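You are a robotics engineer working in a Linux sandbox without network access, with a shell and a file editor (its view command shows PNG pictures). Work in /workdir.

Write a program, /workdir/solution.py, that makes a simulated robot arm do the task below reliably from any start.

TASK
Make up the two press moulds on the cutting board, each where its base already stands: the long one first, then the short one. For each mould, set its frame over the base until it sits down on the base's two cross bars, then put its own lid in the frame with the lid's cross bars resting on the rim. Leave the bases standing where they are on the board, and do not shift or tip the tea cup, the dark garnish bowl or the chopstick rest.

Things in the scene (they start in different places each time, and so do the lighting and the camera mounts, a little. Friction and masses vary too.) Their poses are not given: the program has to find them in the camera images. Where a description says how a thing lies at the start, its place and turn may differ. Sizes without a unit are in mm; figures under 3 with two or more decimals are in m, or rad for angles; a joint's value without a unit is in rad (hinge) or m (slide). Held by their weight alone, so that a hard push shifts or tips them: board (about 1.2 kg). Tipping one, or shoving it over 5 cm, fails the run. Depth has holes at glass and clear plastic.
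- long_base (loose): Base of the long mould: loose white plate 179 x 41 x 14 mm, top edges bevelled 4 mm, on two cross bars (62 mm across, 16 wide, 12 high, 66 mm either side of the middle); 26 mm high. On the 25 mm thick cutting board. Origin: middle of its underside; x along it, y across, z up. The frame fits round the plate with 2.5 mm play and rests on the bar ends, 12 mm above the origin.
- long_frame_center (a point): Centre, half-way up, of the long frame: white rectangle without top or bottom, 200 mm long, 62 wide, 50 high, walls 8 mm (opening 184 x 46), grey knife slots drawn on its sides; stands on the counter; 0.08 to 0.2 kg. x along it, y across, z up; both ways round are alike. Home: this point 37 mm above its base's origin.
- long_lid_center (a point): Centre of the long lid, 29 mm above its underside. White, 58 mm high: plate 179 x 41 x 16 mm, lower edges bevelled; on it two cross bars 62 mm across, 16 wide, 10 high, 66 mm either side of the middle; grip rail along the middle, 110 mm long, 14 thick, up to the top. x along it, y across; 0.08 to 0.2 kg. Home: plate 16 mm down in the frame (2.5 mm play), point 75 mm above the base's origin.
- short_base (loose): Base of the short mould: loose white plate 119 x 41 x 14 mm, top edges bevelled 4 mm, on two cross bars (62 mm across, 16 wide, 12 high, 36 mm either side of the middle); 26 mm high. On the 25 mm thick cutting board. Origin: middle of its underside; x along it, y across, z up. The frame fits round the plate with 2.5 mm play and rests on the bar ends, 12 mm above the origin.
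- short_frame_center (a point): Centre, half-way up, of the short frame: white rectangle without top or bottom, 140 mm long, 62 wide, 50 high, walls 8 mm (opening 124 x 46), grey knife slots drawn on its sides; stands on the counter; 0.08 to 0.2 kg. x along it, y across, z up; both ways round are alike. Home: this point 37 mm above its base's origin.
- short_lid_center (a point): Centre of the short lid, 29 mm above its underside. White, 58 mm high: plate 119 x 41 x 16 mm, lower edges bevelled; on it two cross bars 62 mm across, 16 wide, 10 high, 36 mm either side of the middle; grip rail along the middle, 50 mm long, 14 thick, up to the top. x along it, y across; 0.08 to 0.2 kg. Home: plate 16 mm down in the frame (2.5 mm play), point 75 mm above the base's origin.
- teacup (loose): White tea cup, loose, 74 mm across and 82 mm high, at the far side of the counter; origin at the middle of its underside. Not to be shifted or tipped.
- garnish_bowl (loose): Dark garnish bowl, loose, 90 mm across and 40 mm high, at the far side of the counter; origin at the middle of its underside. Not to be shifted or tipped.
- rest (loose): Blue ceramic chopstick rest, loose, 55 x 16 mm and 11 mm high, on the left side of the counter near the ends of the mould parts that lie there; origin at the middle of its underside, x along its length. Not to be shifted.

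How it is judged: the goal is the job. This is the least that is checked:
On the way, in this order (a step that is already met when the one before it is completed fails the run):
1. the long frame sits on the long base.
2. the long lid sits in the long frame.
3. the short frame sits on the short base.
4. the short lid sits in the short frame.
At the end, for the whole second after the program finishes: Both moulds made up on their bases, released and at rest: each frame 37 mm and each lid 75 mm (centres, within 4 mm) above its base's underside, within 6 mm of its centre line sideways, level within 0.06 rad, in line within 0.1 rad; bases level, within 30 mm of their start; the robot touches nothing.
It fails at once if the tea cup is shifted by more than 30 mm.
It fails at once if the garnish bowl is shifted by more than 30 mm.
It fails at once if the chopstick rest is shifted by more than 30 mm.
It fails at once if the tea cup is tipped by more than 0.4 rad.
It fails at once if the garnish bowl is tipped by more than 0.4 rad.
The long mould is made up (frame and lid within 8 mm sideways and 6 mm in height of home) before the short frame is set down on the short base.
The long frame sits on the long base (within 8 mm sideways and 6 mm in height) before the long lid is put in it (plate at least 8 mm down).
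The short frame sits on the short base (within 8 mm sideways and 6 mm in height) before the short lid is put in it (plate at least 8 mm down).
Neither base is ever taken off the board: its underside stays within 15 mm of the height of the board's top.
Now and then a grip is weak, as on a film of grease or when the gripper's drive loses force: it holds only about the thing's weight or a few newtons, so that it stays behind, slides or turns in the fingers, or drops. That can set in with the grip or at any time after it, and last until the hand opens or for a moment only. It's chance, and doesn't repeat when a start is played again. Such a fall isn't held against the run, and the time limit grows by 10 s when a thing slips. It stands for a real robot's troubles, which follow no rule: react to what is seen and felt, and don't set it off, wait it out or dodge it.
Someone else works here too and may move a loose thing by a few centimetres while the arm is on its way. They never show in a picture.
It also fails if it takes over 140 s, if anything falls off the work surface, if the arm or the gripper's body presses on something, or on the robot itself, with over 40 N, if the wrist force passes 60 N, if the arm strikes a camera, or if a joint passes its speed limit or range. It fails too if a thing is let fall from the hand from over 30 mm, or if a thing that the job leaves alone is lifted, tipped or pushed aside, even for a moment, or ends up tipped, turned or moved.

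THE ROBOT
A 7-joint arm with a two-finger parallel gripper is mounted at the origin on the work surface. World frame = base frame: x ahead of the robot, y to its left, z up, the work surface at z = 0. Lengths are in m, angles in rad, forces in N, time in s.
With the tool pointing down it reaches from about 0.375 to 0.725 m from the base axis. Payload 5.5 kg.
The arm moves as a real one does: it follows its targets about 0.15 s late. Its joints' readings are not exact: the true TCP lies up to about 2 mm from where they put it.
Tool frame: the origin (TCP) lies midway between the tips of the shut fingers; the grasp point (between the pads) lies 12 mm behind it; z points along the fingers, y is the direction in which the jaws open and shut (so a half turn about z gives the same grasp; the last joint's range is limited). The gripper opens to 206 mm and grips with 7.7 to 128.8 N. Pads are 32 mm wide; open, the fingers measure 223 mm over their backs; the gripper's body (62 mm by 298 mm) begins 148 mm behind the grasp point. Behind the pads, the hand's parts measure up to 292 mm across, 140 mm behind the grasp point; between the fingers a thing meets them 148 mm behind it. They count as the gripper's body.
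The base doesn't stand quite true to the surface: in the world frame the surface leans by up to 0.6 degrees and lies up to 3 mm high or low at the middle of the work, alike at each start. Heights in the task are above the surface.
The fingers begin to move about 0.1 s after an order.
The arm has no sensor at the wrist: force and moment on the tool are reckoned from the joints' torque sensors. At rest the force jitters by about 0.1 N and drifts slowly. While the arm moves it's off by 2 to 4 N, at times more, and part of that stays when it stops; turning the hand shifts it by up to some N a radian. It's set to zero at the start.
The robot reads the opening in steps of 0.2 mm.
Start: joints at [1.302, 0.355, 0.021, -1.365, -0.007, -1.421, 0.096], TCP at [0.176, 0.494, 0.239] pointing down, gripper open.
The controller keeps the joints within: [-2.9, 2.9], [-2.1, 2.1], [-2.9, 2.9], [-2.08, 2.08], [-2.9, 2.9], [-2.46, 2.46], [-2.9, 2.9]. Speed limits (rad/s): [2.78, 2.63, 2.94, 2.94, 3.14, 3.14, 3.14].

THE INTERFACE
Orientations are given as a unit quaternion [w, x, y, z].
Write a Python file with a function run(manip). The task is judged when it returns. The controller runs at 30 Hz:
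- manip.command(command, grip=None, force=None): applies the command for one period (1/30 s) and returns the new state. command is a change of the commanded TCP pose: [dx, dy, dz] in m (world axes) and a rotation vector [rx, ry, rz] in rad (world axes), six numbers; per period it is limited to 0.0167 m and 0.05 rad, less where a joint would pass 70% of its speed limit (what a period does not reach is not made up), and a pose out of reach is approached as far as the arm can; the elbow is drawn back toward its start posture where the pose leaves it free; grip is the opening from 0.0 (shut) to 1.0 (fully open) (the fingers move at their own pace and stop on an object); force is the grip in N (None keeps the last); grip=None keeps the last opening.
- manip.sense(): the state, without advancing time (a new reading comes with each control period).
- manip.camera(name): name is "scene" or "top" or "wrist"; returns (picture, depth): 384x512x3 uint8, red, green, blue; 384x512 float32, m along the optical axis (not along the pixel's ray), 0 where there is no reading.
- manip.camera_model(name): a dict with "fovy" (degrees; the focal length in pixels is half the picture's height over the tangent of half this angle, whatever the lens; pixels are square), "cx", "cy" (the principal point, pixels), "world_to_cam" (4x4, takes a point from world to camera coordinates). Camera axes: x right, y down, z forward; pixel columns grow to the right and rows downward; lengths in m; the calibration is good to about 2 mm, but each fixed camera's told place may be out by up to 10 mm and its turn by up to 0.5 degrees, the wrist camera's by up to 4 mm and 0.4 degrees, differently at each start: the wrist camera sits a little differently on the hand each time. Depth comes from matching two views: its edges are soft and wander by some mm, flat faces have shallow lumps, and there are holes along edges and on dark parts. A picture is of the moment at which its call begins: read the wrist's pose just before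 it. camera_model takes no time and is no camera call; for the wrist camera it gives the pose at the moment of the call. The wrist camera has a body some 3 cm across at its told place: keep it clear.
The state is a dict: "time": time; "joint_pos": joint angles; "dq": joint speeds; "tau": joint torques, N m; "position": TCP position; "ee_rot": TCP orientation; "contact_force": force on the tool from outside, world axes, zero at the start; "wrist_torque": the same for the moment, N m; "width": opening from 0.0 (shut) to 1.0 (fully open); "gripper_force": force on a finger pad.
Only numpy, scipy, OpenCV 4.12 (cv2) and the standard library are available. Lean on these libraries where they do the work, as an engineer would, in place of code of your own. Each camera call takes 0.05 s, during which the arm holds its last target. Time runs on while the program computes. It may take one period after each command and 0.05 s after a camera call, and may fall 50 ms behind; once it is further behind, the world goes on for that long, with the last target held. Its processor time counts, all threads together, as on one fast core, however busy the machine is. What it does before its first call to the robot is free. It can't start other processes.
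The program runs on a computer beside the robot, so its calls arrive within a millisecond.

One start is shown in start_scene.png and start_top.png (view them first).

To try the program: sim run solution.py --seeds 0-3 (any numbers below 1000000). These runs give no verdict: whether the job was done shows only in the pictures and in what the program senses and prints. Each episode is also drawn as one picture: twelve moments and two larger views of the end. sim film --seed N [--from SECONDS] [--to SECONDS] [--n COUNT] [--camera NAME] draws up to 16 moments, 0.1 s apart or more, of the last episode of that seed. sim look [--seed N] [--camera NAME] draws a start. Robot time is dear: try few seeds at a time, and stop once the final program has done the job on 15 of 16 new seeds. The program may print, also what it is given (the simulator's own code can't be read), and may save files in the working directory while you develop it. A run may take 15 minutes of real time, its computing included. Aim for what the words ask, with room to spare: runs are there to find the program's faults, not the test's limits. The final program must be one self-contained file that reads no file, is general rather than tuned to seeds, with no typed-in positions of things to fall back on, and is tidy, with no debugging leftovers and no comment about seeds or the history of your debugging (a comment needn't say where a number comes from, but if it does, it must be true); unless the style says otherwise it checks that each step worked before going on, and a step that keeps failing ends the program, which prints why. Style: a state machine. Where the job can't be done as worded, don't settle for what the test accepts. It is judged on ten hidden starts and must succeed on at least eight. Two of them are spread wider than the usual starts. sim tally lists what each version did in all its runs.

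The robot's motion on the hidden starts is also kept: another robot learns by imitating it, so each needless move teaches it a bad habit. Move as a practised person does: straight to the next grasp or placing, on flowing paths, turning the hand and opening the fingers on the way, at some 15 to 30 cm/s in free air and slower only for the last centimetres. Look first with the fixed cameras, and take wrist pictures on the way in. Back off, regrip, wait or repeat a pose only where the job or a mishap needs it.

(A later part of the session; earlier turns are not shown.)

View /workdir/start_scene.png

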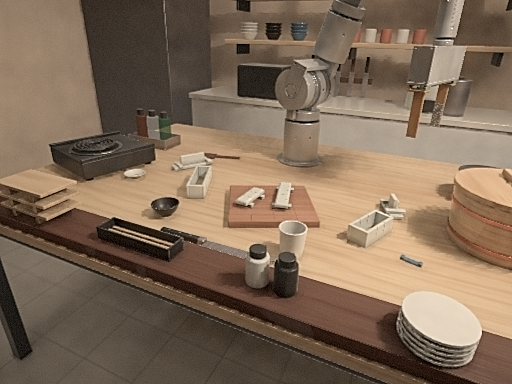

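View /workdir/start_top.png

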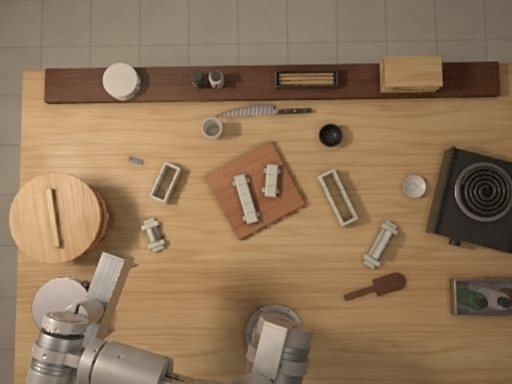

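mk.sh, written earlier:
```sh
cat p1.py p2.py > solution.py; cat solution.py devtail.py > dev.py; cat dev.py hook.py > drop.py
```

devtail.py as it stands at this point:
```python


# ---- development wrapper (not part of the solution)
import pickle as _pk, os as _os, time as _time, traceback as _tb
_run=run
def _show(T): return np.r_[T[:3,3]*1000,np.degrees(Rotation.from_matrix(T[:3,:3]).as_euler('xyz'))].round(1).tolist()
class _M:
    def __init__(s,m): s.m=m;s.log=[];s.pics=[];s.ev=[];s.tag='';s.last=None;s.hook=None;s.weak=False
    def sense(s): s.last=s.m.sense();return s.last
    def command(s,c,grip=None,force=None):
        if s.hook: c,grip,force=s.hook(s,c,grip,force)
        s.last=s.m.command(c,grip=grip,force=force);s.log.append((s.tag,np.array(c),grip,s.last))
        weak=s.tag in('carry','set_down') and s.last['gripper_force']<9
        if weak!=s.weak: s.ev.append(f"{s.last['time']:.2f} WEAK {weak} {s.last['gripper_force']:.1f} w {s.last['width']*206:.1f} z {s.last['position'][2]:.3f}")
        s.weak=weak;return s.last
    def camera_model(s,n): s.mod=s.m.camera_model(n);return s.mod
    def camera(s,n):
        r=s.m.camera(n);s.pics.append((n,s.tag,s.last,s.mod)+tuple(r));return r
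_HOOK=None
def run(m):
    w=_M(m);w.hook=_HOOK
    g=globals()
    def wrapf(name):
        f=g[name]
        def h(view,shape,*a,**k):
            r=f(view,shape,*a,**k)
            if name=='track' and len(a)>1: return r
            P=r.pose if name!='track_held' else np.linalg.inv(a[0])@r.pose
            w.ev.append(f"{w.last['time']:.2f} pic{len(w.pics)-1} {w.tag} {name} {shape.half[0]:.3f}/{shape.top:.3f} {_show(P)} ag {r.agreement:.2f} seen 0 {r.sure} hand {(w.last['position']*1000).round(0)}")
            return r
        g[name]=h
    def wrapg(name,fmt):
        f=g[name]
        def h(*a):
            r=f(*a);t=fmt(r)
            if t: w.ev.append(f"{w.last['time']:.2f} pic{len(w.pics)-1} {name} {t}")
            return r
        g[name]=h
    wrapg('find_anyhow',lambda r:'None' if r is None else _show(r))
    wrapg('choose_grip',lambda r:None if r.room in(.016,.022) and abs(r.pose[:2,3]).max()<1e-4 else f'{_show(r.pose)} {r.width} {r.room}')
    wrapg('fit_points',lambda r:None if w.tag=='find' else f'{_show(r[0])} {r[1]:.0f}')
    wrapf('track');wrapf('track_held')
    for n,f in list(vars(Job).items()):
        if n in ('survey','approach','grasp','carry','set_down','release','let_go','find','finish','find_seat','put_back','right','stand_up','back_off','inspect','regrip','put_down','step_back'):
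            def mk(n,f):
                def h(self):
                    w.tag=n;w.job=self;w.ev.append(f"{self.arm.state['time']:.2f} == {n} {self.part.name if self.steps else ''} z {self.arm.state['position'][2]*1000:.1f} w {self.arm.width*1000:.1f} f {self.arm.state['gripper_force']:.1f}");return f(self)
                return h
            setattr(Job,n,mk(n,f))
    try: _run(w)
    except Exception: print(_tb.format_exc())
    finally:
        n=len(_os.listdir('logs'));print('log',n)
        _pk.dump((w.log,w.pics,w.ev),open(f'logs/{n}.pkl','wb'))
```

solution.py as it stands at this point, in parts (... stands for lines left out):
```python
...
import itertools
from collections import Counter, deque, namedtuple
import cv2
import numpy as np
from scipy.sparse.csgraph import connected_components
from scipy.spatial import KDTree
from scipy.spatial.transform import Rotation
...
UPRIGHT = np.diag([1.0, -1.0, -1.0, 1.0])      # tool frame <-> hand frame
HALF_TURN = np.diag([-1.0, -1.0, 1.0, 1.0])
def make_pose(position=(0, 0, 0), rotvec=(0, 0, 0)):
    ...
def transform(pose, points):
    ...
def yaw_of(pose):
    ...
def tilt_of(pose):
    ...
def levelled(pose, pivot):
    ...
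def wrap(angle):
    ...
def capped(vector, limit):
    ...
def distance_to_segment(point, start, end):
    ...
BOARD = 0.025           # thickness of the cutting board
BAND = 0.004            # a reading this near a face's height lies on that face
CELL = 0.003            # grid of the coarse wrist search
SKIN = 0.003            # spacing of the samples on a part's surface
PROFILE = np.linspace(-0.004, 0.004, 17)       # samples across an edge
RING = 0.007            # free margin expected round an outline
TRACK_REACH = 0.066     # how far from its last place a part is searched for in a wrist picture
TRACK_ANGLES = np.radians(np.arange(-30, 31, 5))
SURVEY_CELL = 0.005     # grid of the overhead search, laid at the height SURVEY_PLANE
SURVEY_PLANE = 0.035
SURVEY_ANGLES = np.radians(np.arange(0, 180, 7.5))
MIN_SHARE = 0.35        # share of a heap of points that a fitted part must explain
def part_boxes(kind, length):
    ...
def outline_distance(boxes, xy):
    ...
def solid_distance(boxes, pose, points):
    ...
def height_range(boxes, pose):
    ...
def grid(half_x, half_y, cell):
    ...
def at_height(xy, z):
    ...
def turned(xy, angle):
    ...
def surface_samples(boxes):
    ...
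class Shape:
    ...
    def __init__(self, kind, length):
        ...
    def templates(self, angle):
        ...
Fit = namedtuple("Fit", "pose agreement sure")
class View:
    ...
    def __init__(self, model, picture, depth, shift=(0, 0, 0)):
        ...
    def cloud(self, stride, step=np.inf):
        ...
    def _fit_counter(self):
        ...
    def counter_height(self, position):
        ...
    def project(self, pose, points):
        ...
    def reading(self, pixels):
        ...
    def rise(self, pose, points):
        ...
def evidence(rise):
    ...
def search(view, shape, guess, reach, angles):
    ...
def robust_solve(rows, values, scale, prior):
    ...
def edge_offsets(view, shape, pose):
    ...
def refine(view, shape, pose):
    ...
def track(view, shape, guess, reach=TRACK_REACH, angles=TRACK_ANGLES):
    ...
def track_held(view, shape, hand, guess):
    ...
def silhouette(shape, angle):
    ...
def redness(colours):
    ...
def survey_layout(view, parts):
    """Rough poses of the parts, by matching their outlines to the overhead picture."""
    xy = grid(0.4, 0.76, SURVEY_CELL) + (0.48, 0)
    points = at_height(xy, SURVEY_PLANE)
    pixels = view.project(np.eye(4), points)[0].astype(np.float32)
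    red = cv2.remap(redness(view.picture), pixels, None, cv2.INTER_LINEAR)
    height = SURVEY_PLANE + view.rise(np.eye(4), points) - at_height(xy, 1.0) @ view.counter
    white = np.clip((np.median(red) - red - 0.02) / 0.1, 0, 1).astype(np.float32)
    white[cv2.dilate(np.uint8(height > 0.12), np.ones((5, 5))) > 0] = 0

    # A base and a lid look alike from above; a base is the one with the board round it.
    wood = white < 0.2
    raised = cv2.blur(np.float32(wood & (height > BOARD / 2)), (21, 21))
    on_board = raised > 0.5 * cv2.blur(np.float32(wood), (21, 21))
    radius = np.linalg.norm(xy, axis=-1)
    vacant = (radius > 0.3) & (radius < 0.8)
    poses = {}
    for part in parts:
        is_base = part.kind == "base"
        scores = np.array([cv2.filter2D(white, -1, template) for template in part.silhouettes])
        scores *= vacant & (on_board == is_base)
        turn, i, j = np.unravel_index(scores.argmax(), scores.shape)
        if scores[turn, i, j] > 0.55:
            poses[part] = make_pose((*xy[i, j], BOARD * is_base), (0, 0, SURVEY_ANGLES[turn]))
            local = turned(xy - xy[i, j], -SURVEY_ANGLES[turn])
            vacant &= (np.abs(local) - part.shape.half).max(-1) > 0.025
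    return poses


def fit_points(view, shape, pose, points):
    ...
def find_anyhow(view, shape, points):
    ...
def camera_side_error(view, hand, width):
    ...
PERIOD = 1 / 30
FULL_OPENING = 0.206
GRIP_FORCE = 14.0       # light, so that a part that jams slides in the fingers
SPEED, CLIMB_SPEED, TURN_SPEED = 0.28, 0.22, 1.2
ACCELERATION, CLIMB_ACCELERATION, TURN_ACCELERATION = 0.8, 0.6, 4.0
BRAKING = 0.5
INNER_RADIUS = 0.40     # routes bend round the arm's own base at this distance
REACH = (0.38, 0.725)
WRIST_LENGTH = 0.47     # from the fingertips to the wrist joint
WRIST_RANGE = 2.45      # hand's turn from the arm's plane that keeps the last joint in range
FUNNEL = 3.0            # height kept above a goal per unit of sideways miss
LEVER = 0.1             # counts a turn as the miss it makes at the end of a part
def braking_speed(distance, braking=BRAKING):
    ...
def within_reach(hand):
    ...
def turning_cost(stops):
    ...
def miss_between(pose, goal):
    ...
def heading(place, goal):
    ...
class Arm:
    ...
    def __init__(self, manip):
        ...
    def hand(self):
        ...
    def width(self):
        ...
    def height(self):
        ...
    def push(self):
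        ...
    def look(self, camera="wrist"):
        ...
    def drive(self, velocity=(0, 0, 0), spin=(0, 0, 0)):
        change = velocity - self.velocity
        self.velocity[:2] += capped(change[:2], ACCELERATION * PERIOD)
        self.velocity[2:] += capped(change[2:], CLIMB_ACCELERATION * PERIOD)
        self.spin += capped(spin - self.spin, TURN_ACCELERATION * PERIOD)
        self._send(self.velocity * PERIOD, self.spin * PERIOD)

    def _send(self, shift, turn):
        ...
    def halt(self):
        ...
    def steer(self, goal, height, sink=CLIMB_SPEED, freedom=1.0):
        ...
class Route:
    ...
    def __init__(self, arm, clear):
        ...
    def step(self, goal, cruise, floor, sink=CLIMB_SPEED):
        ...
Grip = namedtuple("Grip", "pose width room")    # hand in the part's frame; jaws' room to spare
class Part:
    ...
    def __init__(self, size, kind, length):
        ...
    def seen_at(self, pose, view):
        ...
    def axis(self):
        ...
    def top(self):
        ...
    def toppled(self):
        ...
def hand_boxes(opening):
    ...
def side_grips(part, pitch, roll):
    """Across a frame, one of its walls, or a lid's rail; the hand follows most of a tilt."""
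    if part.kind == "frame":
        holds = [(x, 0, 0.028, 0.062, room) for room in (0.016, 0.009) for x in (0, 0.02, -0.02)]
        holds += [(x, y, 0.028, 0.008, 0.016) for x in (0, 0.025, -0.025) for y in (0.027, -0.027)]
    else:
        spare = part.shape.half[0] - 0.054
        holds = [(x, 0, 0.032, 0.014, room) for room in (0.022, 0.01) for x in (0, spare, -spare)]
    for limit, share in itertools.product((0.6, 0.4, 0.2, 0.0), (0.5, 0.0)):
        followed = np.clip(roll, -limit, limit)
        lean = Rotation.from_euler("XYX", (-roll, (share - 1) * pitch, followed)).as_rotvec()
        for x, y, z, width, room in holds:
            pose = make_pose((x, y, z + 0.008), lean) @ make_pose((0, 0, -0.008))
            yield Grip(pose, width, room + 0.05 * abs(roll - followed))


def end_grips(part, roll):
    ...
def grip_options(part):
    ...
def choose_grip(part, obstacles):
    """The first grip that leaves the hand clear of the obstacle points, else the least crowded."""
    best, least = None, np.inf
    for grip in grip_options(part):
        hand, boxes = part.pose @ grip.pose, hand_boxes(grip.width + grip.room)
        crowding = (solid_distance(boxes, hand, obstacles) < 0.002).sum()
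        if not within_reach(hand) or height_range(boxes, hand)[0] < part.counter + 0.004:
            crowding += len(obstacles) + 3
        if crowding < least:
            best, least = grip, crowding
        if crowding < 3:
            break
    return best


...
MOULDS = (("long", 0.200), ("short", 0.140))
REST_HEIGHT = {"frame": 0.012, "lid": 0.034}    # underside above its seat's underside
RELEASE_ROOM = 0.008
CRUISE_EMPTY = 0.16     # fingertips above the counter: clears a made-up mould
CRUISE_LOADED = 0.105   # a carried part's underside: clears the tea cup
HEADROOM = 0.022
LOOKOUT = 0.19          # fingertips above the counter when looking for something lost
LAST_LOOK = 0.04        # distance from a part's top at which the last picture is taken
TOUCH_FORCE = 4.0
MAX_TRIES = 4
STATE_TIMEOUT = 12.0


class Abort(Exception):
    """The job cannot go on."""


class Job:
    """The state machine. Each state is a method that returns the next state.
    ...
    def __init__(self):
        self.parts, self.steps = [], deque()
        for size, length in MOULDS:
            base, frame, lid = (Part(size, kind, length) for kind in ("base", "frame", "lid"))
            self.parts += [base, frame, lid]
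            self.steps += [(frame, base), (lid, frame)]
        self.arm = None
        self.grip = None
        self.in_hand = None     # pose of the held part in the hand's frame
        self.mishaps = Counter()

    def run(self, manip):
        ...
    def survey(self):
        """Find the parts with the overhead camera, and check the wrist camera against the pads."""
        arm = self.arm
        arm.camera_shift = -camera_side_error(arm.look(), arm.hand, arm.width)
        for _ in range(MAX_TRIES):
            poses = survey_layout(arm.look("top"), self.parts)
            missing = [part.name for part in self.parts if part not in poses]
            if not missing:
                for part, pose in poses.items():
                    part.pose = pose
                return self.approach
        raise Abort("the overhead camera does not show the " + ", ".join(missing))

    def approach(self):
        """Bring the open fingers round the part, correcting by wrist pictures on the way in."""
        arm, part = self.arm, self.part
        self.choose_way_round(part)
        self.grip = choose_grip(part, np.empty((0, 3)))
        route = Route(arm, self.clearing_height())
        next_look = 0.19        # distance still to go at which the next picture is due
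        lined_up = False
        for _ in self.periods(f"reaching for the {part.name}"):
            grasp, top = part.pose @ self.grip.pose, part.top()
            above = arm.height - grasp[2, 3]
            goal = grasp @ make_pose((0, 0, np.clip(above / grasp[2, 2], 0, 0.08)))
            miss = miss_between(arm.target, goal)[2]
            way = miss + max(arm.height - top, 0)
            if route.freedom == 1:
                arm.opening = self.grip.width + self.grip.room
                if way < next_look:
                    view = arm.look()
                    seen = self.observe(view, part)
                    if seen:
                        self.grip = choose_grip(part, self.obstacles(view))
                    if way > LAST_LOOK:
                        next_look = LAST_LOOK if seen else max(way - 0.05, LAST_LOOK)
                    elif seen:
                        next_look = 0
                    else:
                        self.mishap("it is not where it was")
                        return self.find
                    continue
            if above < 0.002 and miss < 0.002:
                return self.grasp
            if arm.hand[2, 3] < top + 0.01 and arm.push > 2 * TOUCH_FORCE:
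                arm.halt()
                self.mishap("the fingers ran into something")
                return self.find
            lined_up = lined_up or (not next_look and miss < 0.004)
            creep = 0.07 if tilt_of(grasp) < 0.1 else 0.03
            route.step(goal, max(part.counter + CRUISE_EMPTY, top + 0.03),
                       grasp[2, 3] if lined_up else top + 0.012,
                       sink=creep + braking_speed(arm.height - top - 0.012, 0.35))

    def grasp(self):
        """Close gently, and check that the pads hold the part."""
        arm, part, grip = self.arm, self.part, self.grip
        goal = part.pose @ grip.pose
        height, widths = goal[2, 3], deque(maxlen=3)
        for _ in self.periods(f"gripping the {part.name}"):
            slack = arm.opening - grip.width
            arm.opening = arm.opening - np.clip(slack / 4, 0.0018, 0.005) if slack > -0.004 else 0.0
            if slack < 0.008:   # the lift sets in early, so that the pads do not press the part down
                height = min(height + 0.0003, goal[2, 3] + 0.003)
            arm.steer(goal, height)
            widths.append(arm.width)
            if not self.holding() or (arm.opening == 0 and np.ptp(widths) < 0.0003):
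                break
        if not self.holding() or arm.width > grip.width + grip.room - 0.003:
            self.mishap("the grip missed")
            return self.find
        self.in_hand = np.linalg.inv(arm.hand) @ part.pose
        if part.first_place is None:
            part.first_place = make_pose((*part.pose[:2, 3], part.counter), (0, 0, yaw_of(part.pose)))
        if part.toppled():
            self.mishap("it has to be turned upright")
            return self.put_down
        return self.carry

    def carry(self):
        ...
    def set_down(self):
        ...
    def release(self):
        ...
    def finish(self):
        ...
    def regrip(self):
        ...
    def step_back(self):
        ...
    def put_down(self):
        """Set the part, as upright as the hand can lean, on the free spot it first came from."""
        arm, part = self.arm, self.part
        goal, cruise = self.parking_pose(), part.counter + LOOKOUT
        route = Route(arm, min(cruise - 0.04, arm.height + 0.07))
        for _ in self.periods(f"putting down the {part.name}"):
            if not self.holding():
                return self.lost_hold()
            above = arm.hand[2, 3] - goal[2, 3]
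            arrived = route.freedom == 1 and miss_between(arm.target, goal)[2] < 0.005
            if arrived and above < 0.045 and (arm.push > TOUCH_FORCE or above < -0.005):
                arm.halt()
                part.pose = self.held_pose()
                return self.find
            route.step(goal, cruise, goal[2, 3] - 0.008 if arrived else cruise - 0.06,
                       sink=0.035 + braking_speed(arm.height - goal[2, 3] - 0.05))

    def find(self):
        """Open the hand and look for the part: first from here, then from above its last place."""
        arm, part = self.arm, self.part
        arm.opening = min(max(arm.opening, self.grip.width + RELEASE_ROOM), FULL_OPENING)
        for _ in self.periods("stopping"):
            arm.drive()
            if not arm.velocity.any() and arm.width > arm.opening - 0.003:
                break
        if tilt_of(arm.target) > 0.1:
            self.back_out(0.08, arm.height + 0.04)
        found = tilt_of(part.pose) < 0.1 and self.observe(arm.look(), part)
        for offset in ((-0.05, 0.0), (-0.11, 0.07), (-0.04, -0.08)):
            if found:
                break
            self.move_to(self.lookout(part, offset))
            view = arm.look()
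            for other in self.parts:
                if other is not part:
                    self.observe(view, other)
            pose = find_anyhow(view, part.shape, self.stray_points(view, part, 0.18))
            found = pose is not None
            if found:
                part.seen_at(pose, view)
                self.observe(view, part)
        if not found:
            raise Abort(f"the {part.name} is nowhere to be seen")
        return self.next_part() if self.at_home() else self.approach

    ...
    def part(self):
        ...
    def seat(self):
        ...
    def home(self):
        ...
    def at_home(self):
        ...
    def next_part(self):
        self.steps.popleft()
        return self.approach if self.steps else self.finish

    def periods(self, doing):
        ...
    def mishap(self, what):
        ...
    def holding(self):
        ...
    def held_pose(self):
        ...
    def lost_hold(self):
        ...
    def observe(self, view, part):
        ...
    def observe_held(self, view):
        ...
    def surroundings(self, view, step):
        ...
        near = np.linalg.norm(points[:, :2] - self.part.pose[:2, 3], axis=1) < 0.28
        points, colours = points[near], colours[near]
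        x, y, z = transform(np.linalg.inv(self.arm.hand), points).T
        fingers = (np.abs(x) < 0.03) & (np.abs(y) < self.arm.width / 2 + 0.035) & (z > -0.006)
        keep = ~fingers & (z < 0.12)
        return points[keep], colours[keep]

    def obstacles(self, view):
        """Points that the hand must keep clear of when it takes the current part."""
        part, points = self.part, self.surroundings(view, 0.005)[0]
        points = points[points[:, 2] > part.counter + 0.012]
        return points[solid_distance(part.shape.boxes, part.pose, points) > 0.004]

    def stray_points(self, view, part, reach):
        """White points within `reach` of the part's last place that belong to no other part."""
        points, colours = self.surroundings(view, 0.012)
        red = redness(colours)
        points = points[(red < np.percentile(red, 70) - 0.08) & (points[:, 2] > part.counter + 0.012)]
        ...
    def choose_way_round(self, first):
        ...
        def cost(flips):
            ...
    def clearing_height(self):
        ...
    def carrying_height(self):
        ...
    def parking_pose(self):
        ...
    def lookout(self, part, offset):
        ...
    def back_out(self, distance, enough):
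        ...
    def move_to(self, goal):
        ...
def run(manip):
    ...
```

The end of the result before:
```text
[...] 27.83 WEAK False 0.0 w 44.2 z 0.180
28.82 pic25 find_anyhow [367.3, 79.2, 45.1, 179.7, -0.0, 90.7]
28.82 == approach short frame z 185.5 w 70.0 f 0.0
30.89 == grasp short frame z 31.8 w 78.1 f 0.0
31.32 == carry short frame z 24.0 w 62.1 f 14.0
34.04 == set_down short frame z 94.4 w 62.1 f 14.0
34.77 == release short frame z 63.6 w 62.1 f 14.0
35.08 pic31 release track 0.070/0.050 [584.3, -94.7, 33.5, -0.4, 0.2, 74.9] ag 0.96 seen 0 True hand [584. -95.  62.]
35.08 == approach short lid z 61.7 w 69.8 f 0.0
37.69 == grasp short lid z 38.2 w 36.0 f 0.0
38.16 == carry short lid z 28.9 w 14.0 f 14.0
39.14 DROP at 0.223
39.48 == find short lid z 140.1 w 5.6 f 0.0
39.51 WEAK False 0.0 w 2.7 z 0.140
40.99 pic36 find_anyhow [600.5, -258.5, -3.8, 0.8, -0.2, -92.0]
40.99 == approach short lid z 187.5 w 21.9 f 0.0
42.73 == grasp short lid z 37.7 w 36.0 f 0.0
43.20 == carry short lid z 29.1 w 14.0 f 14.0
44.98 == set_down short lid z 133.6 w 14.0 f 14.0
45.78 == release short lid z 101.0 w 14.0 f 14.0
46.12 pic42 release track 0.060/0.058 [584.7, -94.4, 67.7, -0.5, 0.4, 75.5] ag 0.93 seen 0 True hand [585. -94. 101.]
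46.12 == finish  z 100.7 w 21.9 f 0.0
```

```bash
cd /workdir; cat > t7.py <<'E'
from solution import *
import pickle,re,glob
for n,t in ((4,1.9),(2,3.4),(7,3.6),(10,3.5),(19,3.4),(16,1.3)):
    log,pics,ev=pickle.load(open(f'logs/{n}.pkl','rb'))
    p=min(log,key=lambda l:abs(l[3]['time']-t))[3]['position'];g=[l for l in log if l[0]=='grasp'][0][3]['position']
    print(n,np.linalg.norm(p-g).round(3),np.linalg.norm((p-g)[:2]).round(3),[e[:4] for e in ev if 'approach track' in e][:3])
mx={}
for n in range(5,13):
    log=pickle.load(open(f'logs/{n}.pkl','rb'))[0];f=[l[3]['contact_force'][2] for l in log]
    for i in range(8,len(log)): mx.setdefault(log[i][0],[]).append(f[i]-np.median(f[i-7:i-2]))
print({k:np.sort(v)[-14:].round(1) for k,v in mx.items() if k in('set_down','approach')})
j=Job()
views=[View(*pickle.load(open(f'data/cap{i}.pkl','rb'))['top']) for i in range(8)]+[View(*pickle.load(open(f'logs/{n}.pkl','rb'))[1][1][3:]) for n in (7,9,10,11,12,13,14,15,16)]
for view in views:
    o=survey_layout(view,j.parts)
    xy = grid(0.55, 0.76, SURVEY_CELL) + (0.48, 0);points = at_height(xy, SURVEY_PLANE)
    pixels = view.project(np.eye(4), points)[0].astype(np.float32)
    red = cv2.remap(redness(view.picture), pixels, None, cv2.INTER_LINEAR)
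    height = SURVEY_PLANE + view.rise(np.eye(4), points) - at_height(xy, 1.0) @ view.counter
    white = np.clip((np.median(red) - red - 0.02) / 0.1, 0, 1).astype(np.float32)
    white[cv2.dilate(np.uint8(height > 0.12), np.ones((5, 5))) > 0] = 0
    H=cv2.blur(np.float32(np.nan_to_num(height)),(3,3));r=np.linalg.norm(xy,axis=-1);far=(r>.3)&(r<.95)&(xy[...,0]<.9)
    for p in o: far&=np.linalg.norm(xy-o[p][:2,3],axis=-1)>.11
    s=''
    for p in j.parts:
        if p.kind=='base': continue
        sc=np.max([cv2.filter2D(white,-1,t) for t in p.silhouettes],0);k=np.unravel_index(np.linalg.norm(xy-o[p][:2,3],axis=-1).argmin(),sc.shape);q=np.unravel_index((sc*far).argmax(),sc.shape)
        s+=f'| {sc[k]:.2f} h{H[k]*1000:3.0f} / {sc[q]:.2f} h{H[q]*1000:3.0f} r{r[q]:.2f} '
    print(s)
E
OMP_NUM_THREADS=1 python3 t7.py
```

```text
4 0.174 0.078 ['1.77', '2.42', '8.73']
2 0.252 0.166 ['3.76', '4.31', '10.3']
7 0.153 0.031 ['3.42', '4.07', '10.7']
10 0.165 0.056 ['3.38', '4.00', '10.2']
19 0.247 0.154 ['3.73', '4.35', '16.7']
16 0.289 0.214 ['1.68', '2.40', '7.67']
{'approach': array([3. , 3. , 3.1, 3.1, 3.2, 3.2, 3.4, 3.4, 3.4, 3.5, 3.6, 3.7, 3.7,
       4.2]), 'set_down': array([ 1.7,  1.8,  1.9,  1.9,  1.9,  2. ,  3. ,  3.6,  3.6,  3.8,  5.3,
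        7.5, 15.1, 25.9])}
| 0.89 h  5 / 0.41 h169 r0.75 | 0.92 h 44 / 0.74 h 14 r0.82 | 0.96 h -1 / 0.39 h  0 r0.77 | 0.96 h 40 / 0.74 h 15 r0.82 
| 0.90 h  0 / 0.39 h146 r0.75 | 0.98 h 28 / 0.74 h  6 r0.75 | 0.92 h -2 / 0.38 h 40 r0.77 | 0.95 h 32 / 0.74 h109 r0.78 
| 0.90 h -5 / 0.36 h150 r0.74 | 0.99 h 41 / 0.75 h  7 r0.74 | 1.05 h  3 / 0.32 h -1 r0.76 | 0.97 h 35 / 0.74 h  9 r0.81 
| 0.73 h -6 / 0.35 h  0 r0.77 | 0.88 h 38 / 0.76 h  9 r0.79 | 0.82 h -4 / 0.40 h 86 r0.70 | 0.90 h 41 / 0.75 h  6 r0.79 
| 0.81 h -1 / 0.33 h 92 r0.76 | 0.88 h 42 / 0.71 h 14 r0.82 | 0.95 h -4 / 0.37 h130 r0.76 | 0.89 h 44 / 0.71 h 12 r0.83 
| 0.87 h -9 / 0.37 h 57 r0.76 | 0.91 h 36 / 0.75 h -0 r0.74 | 0.83 h -3 / 0.34 h  2 r0.76 | 0.92 h 42 / 0.76 h100 r0.78 
| 0.73 h  1 / 0.33 h144 r0.77 | 0.88 h 42 / 0.70 h  4 r0.76 | 0.82 h -9 / 0.38 h147 r0.76 | 0.88 h 45 / 0.69 h  3 r0.73 
| 0.93 h  6 / 0.37 h130 r0.75 | 0.93 h 50 / 0.74 h  3 r0.76 | 1.01 h -3 / 0.42 h 38 r0.77 | 0.97 h 33 / 0.83 h 99 r0.78 
| 0.78 h -5 / 0.39 h149 r0.75 | 0.79 h 30 / 0.76 h  7 r0.81 | 0.73 h -3 / 0.42 h 74 r0.76 | 0.90 h 33 / 0.76 h  5 r0.81 
| 0.91 h -2 / 0.36 h111 r0.75 | 0.86 h 29 / 0.76 h 11 r0.81 | 1.00 h  2 / 0.33 h -1 r0.76 | 0.96 h 22 / 0.77 h  9 r0.81 
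| 0.93 h  1 / 0.38 h 19 r0.75 | 0.93 h 36 / 0.77 h  7 r0.83 | 0.93 h -1 / 0.36 h  6 r0.77 | 0.95 h 44 / 0.77 h 12 r0.83 
| 0.82 h -2 / 0.38 h 51 r0.75 | 0.95 h 30 / 0.78 h 14 r0.82 | 0.89 h -7 / 0.38 h 17 r0.70 | 0.97 h 47 / 0.78 h 12 r0.82 
| 0.73 h  1 / 0.40 h 96 r0.75 | 0.94 h 39 / 0.76 h 11 r0.79 | 0.97 h -1 / 0.44 h 52 r0.76 | 0.95 h 41 / 0.76 h 15 r0.80 
| 0.88 h  2 / 0.41 h169 r0.77 | 0.94 h 42 / 0.79 h  6 r0.82 | 0.94 h -2 / 0.38 h 52 r0.74 | 0.92 h 39 / 0.78 h 10 r0.82 
| 0.78 h  4 / 0.38 h149 r0.75 | 0.88 h 49 / 0.73 h  9 r0.75 | 0.82 h -3 / 0.41 h 89 r0.77 | 0.90 h 44 / 0.74 h 11 r0.82 
| 0.93 h  9 / 0.36 h 25 r0.75 | 0.93 h 42 / 0.76 h  2 r0.74 | 0.89 h  2 / 0.36 h  1 r0.76 | 0.91 h 42 / 0.72 h  4 r0.78 
| 0.72 h -3 / 0.41 h174 r0.75 | 0.94 h 49 / 0.74 h  9 r0.75 | 0.98 h  7 / 0.42 h144 r0.77 | 0.92 h 32 / 0.72 h 11 r0.76
```

```bash
cd /workdir; python3 - <<'E'
s=open('p1.py').read()
def rep(a,b):
    global s
    assert s.count(a)==1,(s.count(a),a)
    s=s.replace(a,b)
rep('''    white = np.clip((np.median(red) - red - 0.02) / 0.1, 0, 1).astype(np.float32)
    white[cv2.dilate(np.uint8(height > 0.12), np.ones((5, 5))) > 0] = 0
''','''    height = cv2.blur(np.float32(np.clip(np.nan_to_num(height), -0.02, 0.15)), (3, 3))
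    tall = np.uint8(height > 0.085)
    white = np.clip((np.median(red) - red - 0.02) / 0.1, 0, 1).astype(np.float32)
    white[cv2.dilate(tall, np.ones((5, 5))) > 0] = 0
    # A lid's rail stands up, unlike a knife blade or a dish of much the same outline.
    railed = np.clip(cv2.dilate(height, np.ones((5, 5))) / 0.03, 0, 1)
''')
rep("vacant = (radius > 0.3) & (radius < 0.8)","vacant = (radius > 0.3) & (radius < 0.8) & (cv2.dilate(tall, np.ones((13, 13))) == 0)")
rep("        scores *= vacant & (on_board == is_base)\n",'        scores *= (vacant & (on_board == is_base)) * (railed if part.kind == "lid" else 1)\n')
rep("> 0.55:\n            poses","> 0.6:\n            poses")
open('p1.py','w').write(s)
s=open('p2.py').read()
rep('''        for _ in range(MAX_TRIES):
            poses = survey_layout(arm.look("top"), self.parts)
            missing = [part.name for part in self.parts if part not in poses]
            if not missing:
                for part, pose in poses.items():
                    part.pose = pose
                return self.approach
''','''        for attempt in range(3):
            if attempt:     # the hand may be in the way: swing it further from the work
                self.move_to(make_pose(rotvec=(0, 0, 0.2 * np.sign(arm.target[1, 3]))) @ arm.target)
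            for part, pose in survey_layout(arm.look("top"), self.parts).items():
                part.pose = pose
            missing = [part.name for part in self.parts if part.pose is None]
            if not missing:
                return self.approach
''')
rep("self.grip = choose_grip(part, np.empty((0, 3)))","self.grip = choose_grip(part, self.obstacles)")
rep('''                        self.grip = choose_grip(part, self.obstacles(view))
''','''                        self.note_obstacles(view)
                        self.grip = choose_grip(part, self.obstacles)
''')
rep('''    def obstacles(self, view):
        """Points that the hand must keep clear of when it takes the current part."""
        part, points = self.part, self.surroundings(view, 0.005)[0]
        points = points[points[:, 2] > part.counter + 0.012]
        return points[solid_distance(part.shape.boxes, part.pose, points) > 0.004]
''','''    def note_obstacles(self, view):
        """Add to the points that the hand must keep clear of when it takes the current part."""
        part, points = self.part, self.surroundings(view, 0.005)[0]
        distance = np.linalg.norm(points[:, :2] - part.pose[:2, 3], axis=1)
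        in_the_way = points[:, 2] - part.counter > np.where(distance < 0.13, 0.012, 0.045)
        points = np.vstack([self.obstacles, points[in_the_way]])
        self.obstacles = points[solid_distance(part.shape.boxes, part.pose, points) > 0.004]
''')
rep("        self.mishaps = Counter()\n","        self.obstacles = NO_POINTS\n        self.mishaps = Counter()\n")
rep("STATE_TIMEOUT = 12.0\n","STATE_TIMEOUT = 12.0\nNO_POINTS = np.empty((0, 3))\n")
rep("        self.in_hand = np.linalg.inv(arm.hand) @ part.pose\n","        self.in_hand = np.linalg.inv(arm.hand) @ part.pose\n        self.obstacles = NO_POINTS\n")
rep("                self.observe(view, part)\n        if not found","                self.observe(view, part)\n                self.obstacles = NO_POINTS\n                self.note_obstacles(view)\n        if not found")
rep("        self.steps.popleft()\n","        self.steps.popleft()\n        self.obstacles = NO_POINTS\n")
rep("TOUCH_FORCE = 4.0","TOUCH_FORCE = 5.0\nKNOCK_FORCE = 8.0       # contact while the arm moves faster, and reads its force less well")
rep("arm.push > 2 * TOUCH_FORCE","arm.push > KNOCK_FORCE")
rep("(arm.push > TOUCH_FORCE or above","(arm.push > KNOCK_FORCE or above")
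rep("holds = [(x, 0, 0.028, 0.062, room) for room in (0.016, 0.009) for x in (0, 0.02, -0.02)]","holds = [(x, 0, z, 0.062, room)\n                 for x in (0, 0.02, -0.02) for room in (0.016, 0.009) for z in (0.028, 0.035)]")
rep("holds = [(x, 0, 0.032, 0.014, room) for room in (0.022, 0.01) for x in (0, spare, -spare)]","holds = [(x, 0, z, 0.014, room)\n                 for x in (0, spare, -spare) for room in (0.022, 0.01) for z in (0.032, 0.04)]")
rep("        change = velocity - self.velocity\n","        change = capped(np.asarray(velocity), SPEED) - self.velocity\n")
rep('''    best, least = None, np.inf
    for grip in grip_options(part):
        hand, boxes = part.pose @ grip.pose, hand_boxes(grip.width + grip.room)
''','''    best, least = None, np.inf
    for grip in grip_options(part):
        hand, boxes = part.pose @ grip.pose, hand_boxes(grip.width + grip.room)
''')
rep('''    for limit, share in itertools.product((0.6, 0.4, 0.2, 0.0), (0.5, 0.0)):
        followed = np.clip(roll, -limit, limit)
        lean = Rotation.from_euler("XYX", (-roll, (share - 1) * pitch, followed)).as_rotvec()
''','''    rolls = dict.fromkeys(np.clip(roll, -limit, limit) for limit in (0.6, 0.4, 0.2, 0.0))
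    for followed, unfollowed_pitch in itertools.product(rolls, dict.fromkeys((pitch / 2, pitch))):
        lean = Rotation.from_euler("XYX", (-roll, -unfollowed_pitch, followed)).as_rotvec()
''')
open('p2.py','w').write(s)
s=open('devtail.py').read()
s=s.replace("_pk.dump((w.log,w.pics,w.ev)","_pk.dump((w.log,[p if i<60 else None for i,p in enumerate(w.pics)][:60],w.ev)")
open('devtail.py','w').write(s)
E
sh mk.sh; cat > t8.py <<'E'
from solution import *
import solution,pickle,time
j=Job()
views=[View(*pickle.load(open(f'data/cap{i}.pkl','rb'))['top']) for i in range(8)]+[View(*pickle.load(open(f'logs/{n}.pkl','rb'))[1][1][3:]) for n in (7,9,10,11,12,13,14,15,16)]
src=open('solution.py').read().replace("        if scores[turn, i, j] > 0.6:","        oth=scores.max(0)*(np.linalg.norm(xy-xy[i,j],axis=-1)>.1);SC.append((part.kind,scores[turn,i,j],oth))\n        if scores[turn, i, j] > 0.6:").replace("    return poses\n","    print(len(poses),' '.join(f'{s:.2f}/{(o*cv2.erode(np.uint8(vacant),np.ones((9,9)))).max():.2f}' for k,s,o in SC));SC.clear()\n    return poses\n")
g={'SC':[]};exec(src,g)
for v in views: g['survey_layout'](v,j.parts)
E
OMP_NUM_THREADS=1 python3 t8.py; for n in 0 1 2 3 4 5 6 8 13 14 15 16; do : > logs/$n.pkl; done; sim run drop.py --seeds 24-27
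```

```text
6 0.98/0.22 0.89/0.23 0.92/0.37 0.97/0.02 0.96/0.29 0.96/0.45
6 1.00/0.53 0.89/0.28 0.98/0.41 0.97/0.54 0.92/0.24 0.95/0.46
6 0.99/0.16 0.91/0.26 0.99/0.49 0.99/0.01 1.05/0.22 0.97/0.45
6 0.99/0.21 0.75/0.28 0.89/0.43 0.95/0.00 0.84/0.22 0.91/0.41
6 0.98/0.35 0.80/0.20 0.87/0.38 0.95/0.43 0.95/0.20 0.89/0.41
6 0.98/0.16 0.86/0.28 0.90/0.31 0.96/0.00 0.83/0.26 0.92/0.32
6 0.90/0.20 0.75/0.26 0.89/0.39 0.94/0.01 0.84/0.24 0.89/0.40
6 0.99/0.15 0.93/0.23 0.93/0.40 1.00/0.00 1.01/0.27 0.97/0.48
6 0.95/0.18 0.79/0.25 0.79/0.42 0.94/0.00 0.74/0.21 0.90/0.42
6 0.97/0.16 0.93/0.26 0.87/0.42 0.98/0.01 1.01/0.24 0.96/0.48
6 0.98/0.23 0.94/0.24 0.94/0.51 0.97/0.35 0.94/0.19 0.96/0.43
6 0.99/0.16 0.86/0.25 0.96/0.51 0.97/0.00 0.92/0.23 0.98/0.50
6 0.97/0.20 0.74/0.26 0.94/0.48 0.98/0.18 0.98/0.25 0.95/0.48
6 0.99/0.18 0.90/0.26 0.94/0.45 0.99/0.08 0.95/0.20 0.93/0.49
6 0.93/0.21 0.79/0.25 0.89/0.50 0.90/0.00 0.84/0.22 0.91/0.48
6 0.96/0.22 0.92/0.22 0.93/0.44 0.97/0.18 0.89/0.23 0.91/0.47
6 0.94/0.18 0.72/0.28 0.94/0.45 0.96/0.00 0.98/0.25 0.92/0.45
seed 24: ran (52.52 s, 0.9 s of it while the program computed)
  peaks (forces smoothed over 0.04 s; joint_speed as a share of its limit): {'wrist_N': 17.68, 'joint_speed': 0.45}; upsets: ['long_frame was moved 35 mm at 3.5 s']
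  printed:
    7.3 s, long frame: it slipped from the fingers
    21.4 s, long lid: it slipped from the fingers
    33.6 s, short frame: it slipped from the fingers
    44.8 s, short lid: it slipped from the fingers
    both moulds are made up
    log 22
seed 25: stopped at 50.63 s: the program stopped with an error, or used up its computing time (50.63 s, 0.9 s of it while the program computed)
  peaks (forces smoothed over 0.04 s; joint_speed as a share of its limit): {'wrist_N': 47.07, 'joint_speed': 0.65}
  printed:
    Traceback (most recent call last):
      File "/workdir/drop.py", line 1223, in run
        _pk.dump((w.log,[p if i<60 else None for i,p in enumerate(w.pics)][:60],w.ev),open(f'logs/{n}.pkl','wb'))
        ~~~~~~~~^^^^^^^^^^^^^^^^^^^^^^^^^^^^^^^^^^^^^^^^^^^^^^^^^^^^^^^^^^^^^^^^^^^^^^^^^^^^^^^^^^^^^^^^^^^^^^^^^
    OSError: [Errno 27] File too large
    7.2 s, long frame: it slipped from the fingers
    14.1 s, long frame: it has to be turned upright
    31.6 s, long lid: it slipped from the fingers
    35.7 s, long lid: it slipped from the fingers
    41.7 s, long lid: its seat is hidden
    43.9 s, long lid: its seat is hidden
    46.1 s, long lid: its seat is hidden
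    48.3 s, long lid: its seat is hidden
    50.6 s, long lid: its seat is hidden
    stopped: long lid: its seat is hidden, again and again
    log 23
seed 26: stopped at 60.69 s: the program stopped with an error, or used up its computing time (60.69 s, 0.79 s of it while the program computed)
  peaks (forces smoothed over 0.04 s; joint_speed as a share of its limit): {'wrist_N': 32.79, 'joint_speed': 0.69}
  printed:
    Traceback (most recent call last):
      File "/workdir/drop.py", line 1223, in run
        _pk.dump((w.log,[p if i<60 else None for i,p in enumerate(w.pics)][:60],w.ev),open(f'logs/{n}.pkl','wb'))
        ~~~~~~~~^^^^^^^^^^^^^^^^^^^^^^^^^^^^^^^^^^^^^^^^^^^^^^^^^^^^^^^^^^^^^^^^^^^^^^^^^^^^^^^^^^^^^^^^^^^^^^^^^
    OSError: [Errno 27] File too large
    7.3 s, long frame: it slipped from the fingers
    13.4 s, long frame: it has to be turned upright
    30.4 s, long lid: it slipped from the fingers
    34.8 s, long lid: it slipped from the fingers
    45.9 s, short frame: it slipped from the fingers
    57.6 s, short lid: it slipped from the fingers
    stopped: the short lid is nowhere to be seen
    log 24
seed 27: stopped at 19.42 s: the force at the wrist passed 60 N (19.42 s, 0.52 s of it while the program computed)
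  peaks (forces smoothed over 0.04 s; joint_speed as a share of its limit): {'wrist_N': 60.25, 'joint_speed': 0.3}; upsets: ['long_frame was moved 32 mm at 1.2 s']
  printed:
    6.0 s, long frame: it slipped from the fingers
    log 21
seed 24 drawn, picture: /workdir/pics/film_34_24.png
seed 25 drawn, picture: /workdir/pics/film_34_25.png
seed 26 drawn, picture: /workdir/pics/film_34_26.png
seed 27 drawn, picture: /workdir/pics/film_34_27.png
4 run
```

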